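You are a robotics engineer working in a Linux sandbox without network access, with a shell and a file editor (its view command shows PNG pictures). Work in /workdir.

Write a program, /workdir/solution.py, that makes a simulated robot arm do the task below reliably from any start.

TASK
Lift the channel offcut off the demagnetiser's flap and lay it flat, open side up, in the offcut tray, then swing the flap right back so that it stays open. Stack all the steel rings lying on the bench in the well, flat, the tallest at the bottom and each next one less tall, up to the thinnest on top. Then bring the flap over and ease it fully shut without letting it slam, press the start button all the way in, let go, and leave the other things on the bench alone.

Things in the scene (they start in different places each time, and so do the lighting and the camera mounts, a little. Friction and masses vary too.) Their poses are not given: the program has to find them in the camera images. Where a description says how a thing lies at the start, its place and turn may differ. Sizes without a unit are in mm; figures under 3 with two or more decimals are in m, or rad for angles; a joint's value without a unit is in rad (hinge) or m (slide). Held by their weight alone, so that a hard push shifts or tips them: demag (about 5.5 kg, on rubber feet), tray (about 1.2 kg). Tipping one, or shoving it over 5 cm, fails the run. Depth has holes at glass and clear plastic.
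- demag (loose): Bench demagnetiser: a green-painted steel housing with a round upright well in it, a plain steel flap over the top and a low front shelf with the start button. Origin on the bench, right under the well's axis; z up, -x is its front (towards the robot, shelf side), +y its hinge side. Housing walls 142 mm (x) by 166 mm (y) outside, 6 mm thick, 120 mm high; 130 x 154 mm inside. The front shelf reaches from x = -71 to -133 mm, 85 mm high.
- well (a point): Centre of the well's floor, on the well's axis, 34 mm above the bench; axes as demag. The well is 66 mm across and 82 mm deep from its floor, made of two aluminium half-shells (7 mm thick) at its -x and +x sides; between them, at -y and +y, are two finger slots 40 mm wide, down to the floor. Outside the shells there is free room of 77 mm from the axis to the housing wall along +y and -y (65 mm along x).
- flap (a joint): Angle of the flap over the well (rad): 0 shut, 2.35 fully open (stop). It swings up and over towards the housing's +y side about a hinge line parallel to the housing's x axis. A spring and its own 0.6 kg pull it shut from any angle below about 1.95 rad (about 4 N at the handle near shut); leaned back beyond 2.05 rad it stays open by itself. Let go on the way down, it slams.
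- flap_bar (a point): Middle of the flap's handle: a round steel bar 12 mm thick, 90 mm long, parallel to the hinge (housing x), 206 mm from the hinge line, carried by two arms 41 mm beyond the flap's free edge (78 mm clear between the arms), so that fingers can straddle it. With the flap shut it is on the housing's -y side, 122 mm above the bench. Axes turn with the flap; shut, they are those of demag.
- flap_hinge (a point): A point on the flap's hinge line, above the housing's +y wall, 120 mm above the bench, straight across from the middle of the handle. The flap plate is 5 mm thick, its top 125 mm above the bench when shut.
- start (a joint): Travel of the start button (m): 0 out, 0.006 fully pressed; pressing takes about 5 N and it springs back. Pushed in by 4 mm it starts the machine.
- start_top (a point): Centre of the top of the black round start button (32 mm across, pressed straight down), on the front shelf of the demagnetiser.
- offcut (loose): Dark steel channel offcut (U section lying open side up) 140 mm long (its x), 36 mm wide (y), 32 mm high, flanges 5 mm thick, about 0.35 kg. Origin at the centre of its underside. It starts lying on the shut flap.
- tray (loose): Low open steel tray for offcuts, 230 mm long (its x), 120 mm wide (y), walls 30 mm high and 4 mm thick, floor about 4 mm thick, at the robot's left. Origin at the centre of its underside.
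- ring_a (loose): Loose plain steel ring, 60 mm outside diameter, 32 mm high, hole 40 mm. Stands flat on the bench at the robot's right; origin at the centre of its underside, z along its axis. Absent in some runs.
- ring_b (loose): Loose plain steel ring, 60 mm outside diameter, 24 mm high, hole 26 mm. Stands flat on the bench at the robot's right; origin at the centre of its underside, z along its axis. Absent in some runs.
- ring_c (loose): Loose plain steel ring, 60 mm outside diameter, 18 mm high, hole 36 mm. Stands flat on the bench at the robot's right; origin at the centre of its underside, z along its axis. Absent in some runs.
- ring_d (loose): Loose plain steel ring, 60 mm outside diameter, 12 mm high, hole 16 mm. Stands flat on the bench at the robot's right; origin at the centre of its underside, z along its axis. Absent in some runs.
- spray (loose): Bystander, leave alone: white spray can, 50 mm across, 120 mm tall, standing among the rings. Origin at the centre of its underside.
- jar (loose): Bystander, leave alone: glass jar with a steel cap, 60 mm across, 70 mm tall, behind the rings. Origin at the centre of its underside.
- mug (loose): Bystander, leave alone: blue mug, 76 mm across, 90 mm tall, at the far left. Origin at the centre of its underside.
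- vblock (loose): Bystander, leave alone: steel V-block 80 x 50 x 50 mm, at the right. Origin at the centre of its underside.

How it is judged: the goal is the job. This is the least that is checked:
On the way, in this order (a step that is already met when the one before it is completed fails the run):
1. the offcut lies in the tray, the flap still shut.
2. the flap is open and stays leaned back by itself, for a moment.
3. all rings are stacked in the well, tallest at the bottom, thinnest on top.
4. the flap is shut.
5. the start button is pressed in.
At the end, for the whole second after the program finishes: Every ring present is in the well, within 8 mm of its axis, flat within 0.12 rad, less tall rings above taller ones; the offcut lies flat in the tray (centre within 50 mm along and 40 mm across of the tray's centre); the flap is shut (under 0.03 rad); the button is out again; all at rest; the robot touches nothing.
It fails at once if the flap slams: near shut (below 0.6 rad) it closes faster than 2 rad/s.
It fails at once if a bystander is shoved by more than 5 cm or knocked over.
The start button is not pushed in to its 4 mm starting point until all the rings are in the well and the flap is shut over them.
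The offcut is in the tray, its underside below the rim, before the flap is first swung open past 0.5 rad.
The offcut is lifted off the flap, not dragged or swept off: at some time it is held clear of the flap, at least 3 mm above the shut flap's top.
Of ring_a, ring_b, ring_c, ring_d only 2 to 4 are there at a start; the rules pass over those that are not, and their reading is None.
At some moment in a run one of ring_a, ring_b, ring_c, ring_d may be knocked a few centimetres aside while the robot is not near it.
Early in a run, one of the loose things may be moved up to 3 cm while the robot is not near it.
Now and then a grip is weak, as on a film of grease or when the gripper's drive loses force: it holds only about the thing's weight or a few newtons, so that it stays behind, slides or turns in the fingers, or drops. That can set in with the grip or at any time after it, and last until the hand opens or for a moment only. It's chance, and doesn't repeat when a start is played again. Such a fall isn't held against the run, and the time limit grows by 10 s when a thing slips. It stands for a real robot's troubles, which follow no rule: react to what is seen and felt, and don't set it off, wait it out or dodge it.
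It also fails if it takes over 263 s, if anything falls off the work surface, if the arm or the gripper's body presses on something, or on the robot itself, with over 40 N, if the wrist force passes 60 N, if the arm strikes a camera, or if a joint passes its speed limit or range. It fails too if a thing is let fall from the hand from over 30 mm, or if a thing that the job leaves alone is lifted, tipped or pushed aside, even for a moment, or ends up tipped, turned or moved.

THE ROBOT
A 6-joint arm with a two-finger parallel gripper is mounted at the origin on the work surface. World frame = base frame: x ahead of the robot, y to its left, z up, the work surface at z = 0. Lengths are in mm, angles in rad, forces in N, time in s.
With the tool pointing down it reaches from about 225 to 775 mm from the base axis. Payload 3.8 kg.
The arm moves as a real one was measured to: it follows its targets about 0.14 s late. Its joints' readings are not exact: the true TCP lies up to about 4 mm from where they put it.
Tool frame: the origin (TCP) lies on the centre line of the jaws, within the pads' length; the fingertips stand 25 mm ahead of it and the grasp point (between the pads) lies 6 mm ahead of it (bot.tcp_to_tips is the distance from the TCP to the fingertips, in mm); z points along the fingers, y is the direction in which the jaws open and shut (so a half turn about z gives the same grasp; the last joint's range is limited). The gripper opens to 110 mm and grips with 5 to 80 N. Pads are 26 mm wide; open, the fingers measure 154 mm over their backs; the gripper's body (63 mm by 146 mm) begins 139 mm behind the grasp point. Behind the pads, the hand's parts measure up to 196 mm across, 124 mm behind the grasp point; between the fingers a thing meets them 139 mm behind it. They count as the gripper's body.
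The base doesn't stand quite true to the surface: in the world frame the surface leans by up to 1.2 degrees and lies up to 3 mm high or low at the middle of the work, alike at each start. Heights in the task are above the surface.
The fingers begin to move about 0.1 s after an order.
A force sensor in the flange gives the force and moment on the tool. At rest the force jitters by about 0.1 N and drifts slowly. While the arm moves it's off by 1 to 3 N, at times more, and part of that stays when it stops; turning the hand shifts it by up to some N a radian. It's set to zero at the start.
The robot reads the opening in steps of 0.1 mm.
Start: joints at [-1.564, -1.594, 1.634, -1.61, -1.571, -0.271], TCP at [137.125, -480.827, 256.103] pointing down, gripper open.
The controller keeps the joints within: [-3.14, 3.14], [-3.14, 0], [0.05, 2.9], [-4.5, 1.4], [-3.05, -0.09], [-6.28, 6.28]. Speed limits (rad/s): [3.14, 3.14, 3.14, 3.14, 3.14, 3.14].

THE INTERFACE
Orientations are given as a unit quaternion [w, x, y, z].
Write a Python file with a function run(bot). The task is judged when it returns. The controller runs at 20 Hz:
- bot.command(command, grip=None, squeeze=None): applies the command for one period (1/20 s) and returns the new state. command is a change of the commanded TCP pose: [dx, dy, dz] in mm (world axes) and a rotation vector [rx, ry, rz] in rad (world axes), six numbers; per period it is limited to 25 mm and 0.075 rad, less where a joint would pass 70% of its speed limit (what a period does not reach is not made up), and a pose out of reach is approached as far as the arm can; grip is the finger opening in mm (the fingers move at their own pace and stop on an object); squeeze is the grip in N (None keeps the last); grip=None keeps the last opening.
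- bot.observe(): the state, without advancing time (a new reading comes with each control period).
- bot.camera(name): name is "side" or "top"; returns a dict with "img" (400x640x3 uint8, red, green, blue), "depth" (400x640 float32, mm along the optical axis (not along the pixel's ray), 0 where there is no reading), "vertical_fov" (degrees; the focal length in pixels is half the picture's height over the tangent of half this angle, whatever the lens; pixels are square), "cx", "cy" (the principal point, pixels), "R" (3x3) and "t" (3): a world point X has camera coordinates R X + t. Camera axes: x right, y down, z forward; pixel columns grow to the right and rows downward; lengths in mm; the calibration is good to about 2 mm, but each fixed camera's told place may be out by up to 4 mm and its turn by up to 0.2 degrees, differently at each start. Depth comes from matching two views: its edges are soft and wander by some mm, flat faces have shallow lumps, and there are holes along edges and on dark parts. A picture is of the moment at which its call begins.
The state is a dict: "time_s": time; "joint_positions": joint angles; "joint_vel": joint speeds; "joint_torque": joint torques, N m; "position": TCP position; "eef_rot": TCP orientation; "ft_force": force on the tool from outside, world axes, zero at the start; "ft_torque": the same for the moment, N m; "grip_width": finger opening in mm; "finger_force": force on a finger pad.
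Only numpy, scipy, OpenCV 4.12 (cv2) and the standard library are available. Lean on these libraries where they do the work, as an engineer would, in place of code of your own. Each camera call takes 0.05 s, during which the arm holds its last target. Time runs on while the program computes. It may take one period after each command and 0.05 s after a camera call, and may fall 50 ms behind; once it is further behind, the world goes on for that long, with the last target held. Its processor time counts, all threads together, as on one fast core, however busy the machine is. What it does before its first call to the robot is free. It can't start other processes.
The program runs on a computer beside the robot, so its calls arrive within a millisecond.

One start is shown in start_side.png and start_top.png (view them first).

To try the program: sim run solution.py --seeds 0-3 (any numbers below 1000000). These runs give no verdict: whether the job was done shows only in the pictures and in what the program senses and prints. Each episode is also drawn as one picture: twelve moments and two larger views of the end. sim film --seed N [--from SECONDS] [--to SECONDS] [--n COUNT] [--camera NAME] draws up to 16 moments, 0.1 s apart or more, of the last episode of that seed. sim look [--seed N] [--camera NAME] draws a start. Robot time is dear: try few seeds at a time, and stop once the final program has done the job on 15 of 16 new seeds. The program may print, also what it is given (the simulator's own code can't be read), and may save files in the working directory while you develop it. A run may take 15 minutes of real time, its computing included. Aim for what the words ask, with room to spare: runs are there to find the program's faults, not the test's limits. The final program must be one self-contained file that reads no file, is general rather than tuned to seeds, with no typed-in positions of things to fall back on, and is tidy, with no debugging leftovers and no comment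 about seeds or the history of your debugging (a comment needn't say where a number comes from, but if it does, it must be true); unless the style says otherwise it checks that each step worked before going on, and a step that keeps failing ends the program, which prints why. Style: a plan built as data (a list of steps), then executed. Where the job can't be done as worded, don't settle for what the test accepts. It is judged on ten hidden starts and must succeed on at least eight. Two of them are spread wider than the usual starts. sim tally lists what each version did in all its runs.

View /workdir/start_side.png

View /workdir/start_top.png

```bash
cd /workdir; ls -la; sim --help; sim run --help; sim film --help; sim look --help; nproc; python3 -c "import numpy,scipy,cv2;print(numpy.__version__,scipy.__version__)"; python3 -c "import matplotlib"
```

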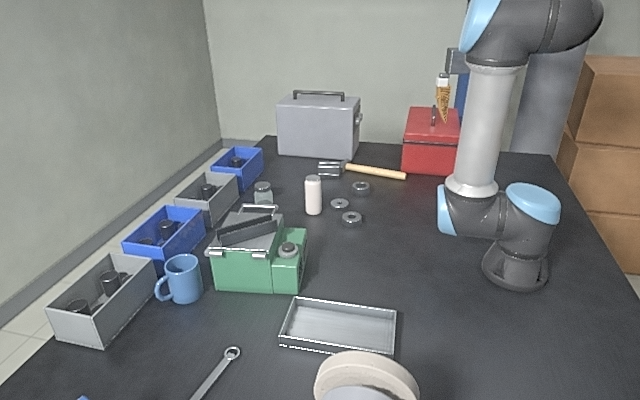

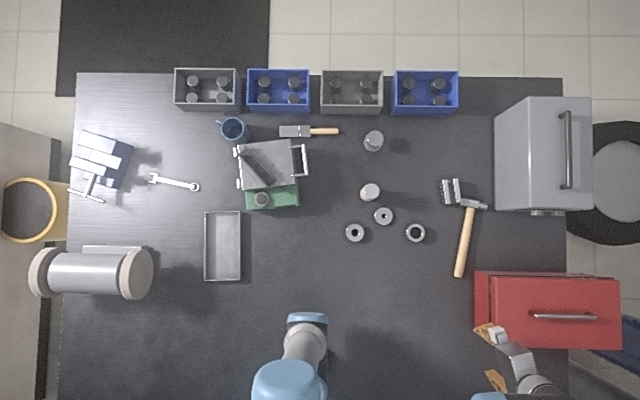

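```text
total 724
drwxr-xr-x  3 agent agent   4096 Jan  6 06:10 .
drwxr-xr-x 23 root  root    4096 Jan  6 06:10 ..
drwxr-xr-x  2 agent agent   4096 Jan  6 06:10 pics
-rw-r--r--  1 agent agent 356290 Jan  1  1970 start_side.png
-rw-r--r--  1 agent agent 371966 Jan  1  1970 start_top.png
usage: sim [-h] {run,look,film,tally} ...

positional arguments:
  {run,look,film,tally}

options:
  -h, --help            show this help message and exit
usage: sim run [-h] [--seeds SEEDS] [--film] program

positional arguments:
  program

options:
  -h, --help     show this help message and exit
  --seeds SEEDS
  --film
usage: sim film [-h] [--seed SEED] [--from START] [--to STOP] [--n N]
                [--camera CAMERA]

options:
  -h, --help       show this help message and exit
  --seed SEED
  --from START
  --to STOP
  --n N
  --camera CAMERA
usage: sim look [-h] [--seed SEED] [--camera CAMERA]

options:
  -h, --help       show this help message and exit
  --seed SEED
  --camera CAMERA
4
2.3.5 1.16.1
Traceback (most recent call last):
  File "<string>", line 1, in <module>
    import matplotlib
ModuleNotFoundError: No module named 'matplotlib'
```

```bash
cd /workdir; mkdir -p data; cat > probe.py <<'E'
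import numpy as np, pickle, time, os
def run(bot):
    s=bot.observe(); print(s); print([a for a in dir(bot) if not a.startswith('_')], bot.tcp_to_tips)
    fr={'top':[bot.camera('top') for _ in range(6)],'side':[bot.camera('side') for _ in range(6)],'s':s}
    for n in ('top','side'):
        print({k:v for k,v in fr[n][0].items() if k not in('img','depth')})
    i=len([f for f in os.listdir('data') if f.startswith('p')])
    pickle.dump(fr,open('data/p%d.pkl'%i,'wb'))
E
sim run probe.py --seeds 0-5; ls data pics; sim tally
```

```text
seed 0: ran (1.9 s)
  peaks (forces smoothed over 0.04 s; joint_speed as a share of its limit): {'wrist_N': 0.03, 'joint_speed': 0.0}
  printed:
    {'time_s': 0.0, 'joint_positions': array([-1.564308, -1.594308,  1.633812, -1.610304, -1.5708  , -0.271308]), 'joint_vel': array([ 0.00145466, -0.00087967, -0.00204366, -0.00091282, -0.00150256,
            0.00011599]), 'joint_torque': array([-5.29014023e-03, -2.39753690e+01, -2.44864291e+01, -2.78315009e+00,
           -2.43102868e-02,  1.08777852e-02]), 'position': array([ 137.12144729, -480.82422858,  256.10136239]), 'eef_rot': array([-3.42910397e-07,  6.02396411e-01,  7.98197071e-01, -2.57461266e-06]), 'ft_force': array([0., 0., 0.]), 'ft_torque': array([-7.9998681e-05, -1.1256070e-03,  6.8089138e-04]), 'finger_force': 0.0, 'grip_width': 110.544}
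    ['MotionError', 'camera', 'command', 'observe', 'tcp_to_tips'] 25.0
    {'vertical_fov': 57.21408013142926, 'cx': 320.04011123552715, 'cy': 200.35124763609772, 'R': array([[-0.00602081, -0.99986961,  0.01498396],
           [-0.99640108,  0.00473165, -0.08463156],
           [ 0.08454962, -0.01543959, -0.99629964]]), 't': array([ -51.21258655,  550.20019284, 1189.09328154])}
    {'vertical_fov': 52.036865165306445, 'cx': 313.2100013447628, 'cy': 201.0605834325684, 'R': array([[-0.95833571, -0.28548309,  0.00959485],
           [-0.14198015,  0.44692726, -0.88323137],
           [ 0.24785942, -0.84779445, -0.46883929]]), 't': array([ 507.6667603 ,  184.32078341, 1012.90185889])}
seed 1: ran (1.9 s)
  peaks (forces smoothed over 0.04 s; joint_speed as a share of its limit): {'wrist_N': 0.03, 'joint_speed': 0.0}
  printed:
    {'time_s': 0.0, 'joint_positions': array([-1.564296, -1.594296,  1.6338  , -1.610304, -1.5708  , -0.271296]), 'joint_vel': array([-2.20331384e-04,  3.01077369e-04, -1.68641455e-03, -5.54064438e-06,
            3.15840998e-03,  2.22944492e-03]), 'joint_torque': array([ 6.20535658e-04, -2.40111109e+01, -2.44729389e+01, -2.77910228e+00,
            5.80920200e-03,  2.53573246e-02]), 'position': array([ 137.12725031, -480.82768157,  256.10148226]), 'eef_rot': array([-3.42879502e-07,  6.02396411e-01,  7.98197071e-01, -2.57461677e-06]), 'ft_force': array([0., 0., 0.]), 'ft_torque': array([0.01304643, 0.00869712, 0.00491604]), 'finger_force': 0.0, 'grip_width': 110.544}
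    ['MotionError', 'camera', 'command', 'observe', 'tcp_to_tips'] 25.0
    {'vertical_fov': 57.21408013142926, 'cx': 320.04011123552715, 'cy': 200.35124763609772, 'R': array([[-0.02060831, -0.99970806,  0.01261326],
           [-0.99543463,  0.01934097, -0.09346568],
           [ 0.09319444, -0.01448184, -0.9955426 ]]), 't': array([ -32.59145471,  547.04384188, 1208.88305699])}
    {'vertical_fov': 52.036865165306445, 'cx': 313.2100013447628, 'cy': 201.0605834325684, 'R': array([[-0.96429176, -0.26348496, -0.0267785 ],
           [-0.10302291,  0.46633202, -0.87859019],
           [ 0.24398297, -0.84445848, -0.47682511]]), 't': array([ 515.38140019,  159.40852744, 1036.04406708])}
seed 2: ran (1.9 s)
  peaks (forces smoothed over 0.04 s; joint_speed as a share of its limit): {'wrist_N': 0.03, 'joint_speed': 0.0}
  printed:
    {'time_s': 0.0, 'joint_positions': array([-1.564296, -1.594296,  1.6338  , -1.610304, -1.5708  , -0.271296]), 'joint_vel': array([-0.00052238, -0.00121121,  0.00192226,  0.00096919,  0.00198476,
           -0.00166504]), 'joint_torque': array([-5.19222371e-03, -2.40351369e+01, -2.44874943e+01, -2.78369345e+00,
           -2.18370728e-02, -1.96586425e-02]), 'position': array([ 137.12725031, -480.82768157,  256.10148226]), 'eef_rot': array([-3.42879502e-07,  6.02396411e-01,  7.98197071e-01, -2.57461677e-06]), 'ft_force': array([0., 0., 0.]), 'ft_torque': array([-0.00020028,  0.00189536,  0.00142928]), 'finger_force': 0.0, 'grip_width': 110.544}
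    ['MotionError', 'camera', 'command', 'observe', 'tcp_to_tips'] 25.0
    {'vertical_fov': 57.21408013142926, 'cx': 320.04011123552715, 'cy': 200.35124763609772, 'R': array([[ 0.01214879, -0.99915427,  0.03928285],
           [-0.99604029, -0.01555235, -0.08753212],
           [ 0.08806903, -0.03806389, -0.99538685]]), 't': array([ -62.99167599,  549.05922338, 1214.62357311])}
    {'vertical_fov': 52.036865165306445, 'cx': 313.2100013447628, 'cy': 201.0605834325684, 'R': array([[-9.58299360e-01, -2.85765031e-01, -8.27180203e-04],
           [-1.37216487e-01,  4.62684145e-01, -8.75839607e-01],
           [ 2.50667055e-01, -8.39203032e-01, -4.82601593e-01]]), 't': array([ 514.92330414,  187.54096698, 1046.3506348 ])}
seed 3: ran (1.9 s)
  peaks (forces smoothed over 0.04 s; joint_speed as a share of its limit): {'wrist_N': 0.03, 'joint_speed': 0.0}
  printed:
    {'time_s': 0.0, 'joint_positions': array([-1.564296, -1.594296,  1.6338  , -1.610304, -1.570788, -0.271296]), 'joint_vel': array([-9.21279773e-04,  1.08431290e-03,  6.47041569e-04,  1.45135170e-03,
            3.85874185e-05, -1.09623161e-03]), 'joint_torque': array([-2.80050274e-02, -2.40755031e+01, -2.44936348e+01, -2.75311432e+00,
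           -8.97501103e-03, -3.93358592e-03]), 'position': array([ 137.13104583, -480.8276569 ,  256.10148227]), 'eef_rot': array([4.42270726e-06, 6.02396411e-01, 7.98197071e-01, 1.07081637e-06]), 'ft_force': array([0., 0., 0.]), 'ft_torque': array([-0.01027073,  0.00160868,  0.00782963]), 'finger_force': 0.0, 'grip_width': 110.544}
    ['MotionError', 'camera', 'command', 'observe', 'tcp_to_tips'] 25.0
    {'vertical_fov': 57.21408013142926, 'cx': 320.04011123552715, 'cy': 200.35124763609772, 'R': array([[ 0.02337379, -0.9997225 ,  0.00293221],
           [-0.99795508, -0.02350681, -0.05943987],
           [ 0.0594923 , -0.00153688, -0.99822758]]), 't': array([ -38.61839717,  528.33528895, 1229.68156669])}
    {'vertical_fov': 52.036865165306445, 'cx': 313.2100013447628, 'cy': 201.0605834325684, 'R': array([[-0.96031012, -0.27891996,  0.00285058],
           [-0.1269668 ,  0.42799648, -0.89481755],
           [ 0.24836243, -0.85966428, -0.44642293]]), 't': array([ 492.92974502,  192.52719114, 1033.11108219])}
seed 4: ran (1.9 s)
  peaks (forces smoothed over 0.04 s; joint_speed as a share of its limit): {'wrist_N': 0.03, 'joint_speed': 0.0}
  printed:
    {'time_s': 0.0, 'joint_positions': array([-1.564296, -1.594296,  1.6338  , -1.610292, -1.5708  , -0.271296]), 'joint_vel': array([-2.12957833e-05,  4.47665574e-04, -3.06988538e-04, -9.85912906e-04,
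           -6.00864306e-04,  6.92161295e-04]), 'joint_torque': array([-9.94566229e-03, -2.40562850e+01, -2.44937569e+01, -2.77288455e+00,
           -4.62129246e-02, -1.49402269e-02]), 'position': array([ 137.12722564, -480.82388605,  256.10028227]), 'eef_rot': array([-3.98831264e-06,  6.02396411e-01,  7.98197071e-01,  2.19097000e-06]), 'ft_force': array([0., 0., 0.]), 'ft_torque': array([ 0.00182195, -0.00340765,  0.01594612]), 'finger_force': 0.0, 'grip_width': 110.544}
    ['MotionError', 'camera', 'command', 'observe', 'tcp_to_tips'] 25.0
    {'vertical_fov': 57.21408013142926, 'cx': 320.04011123552715, 'cy': 200.35124763609772, 'R': array([[ 0.01474595, -0.99988355, -0.00393101],
           [-0.99497555, -0.01428399, -0.09909397],
           [ 0.09902628,  0.00537249, -0.99507032]]), 't': array([ -39.11004271,  555.19176574, 1208.24921767])}
    {'vertical_fov': 52.036865165306445, 'cx': 313.2100013447628, 'cy': 201.0605834325684, 'R': array([[-0.96989946, -0.24350277, -0.0011966 ],
           [-0.11765768,  0.47293505, -0.87320622],
           [ 0.21319405, -0.84678146, -0.48734943]]), 't': array([ 489.68441251,  181.20635904, 1033.81886624])}
seed 5: ran (1.9 s)
  peaks (forces smoothed over 0.04 s; joint_speed as a share of its limit): {'wrist_N': 0.03, 'joint_speed': 0.0}
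  printed:
    {'time_s': 0.0, 'joint_positions': array([-1.564296, -1.594308,  1.6338  , -1.610304, -1.5708  , -0.271308]), 'joint_vel': array([ 9.01605843e-04,  2.43040295e-03, -7.98909140e-04, -2.06660452e-03,
            1.26360255e-03,  7.79092494e-05]), 'joint_torque': array([-7.24959927e-03, -2.41062405e+01, -2.45210574e+01, -2.76032178e+00,
           -5.35284359e-02,  1.26647675e-02]), 'position': array([ 137.12724305, -480.82656434,  256.10726276]), 'eef_rot': array([ 3.30250960e-06,  6.02391622e-01,  7.98200685e-01, -7.34022335e-06]), 'ft_force': array([0., 0., 0.]), 'ft_torque': array([-0.01534639, -0.0053975 , -0.00130926]), 'finger_force': 0.0, 'grip_width': 110.544}
    ['MotionError', 'camera', 'command', 'observe', 'tcp_to_tips'] 25.0
    {'vertical_fov': 57.21408013142926, 'cx': 320.04011123552715, 'cy': 200.35124763609772, 'R': array([[-0.01503761, -0.99943833,  0.02994812],
           [-0.99681266,  0.01263775, -0.07877062],
           [ 0.0783479 , -0.03103719, -0.99644282]]), 't': array([ -44.51714977,  538.88689326, 1205.54595497])}
    {'vertical_fov': 52.036865165306445, 'cx': 313.2100013447628, 'cy': 201.0605834325684, 'R': array([[-0.96245099, -0.26972573, -0.03059617],
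           [-0.09860046,  0.4523756 , -0.88636012],
           [ 0.25291509, -0.85006138, -0.46198443]]), 't': array([ 506.69800693,  178.19430796, 1032.83647237])}
6 run
data:
p0.pkl
p1.pkl
p2.pkl
p3.pkl
p4.pkl
p5.pkl

pics:
version 1, probe.py: 6 runs, on seeds 0-5; peak wrist force 0 N, highest fall 0 mm, largest shift of a thing to be left alone 0 mm
The program as it stands hasn't run.
```

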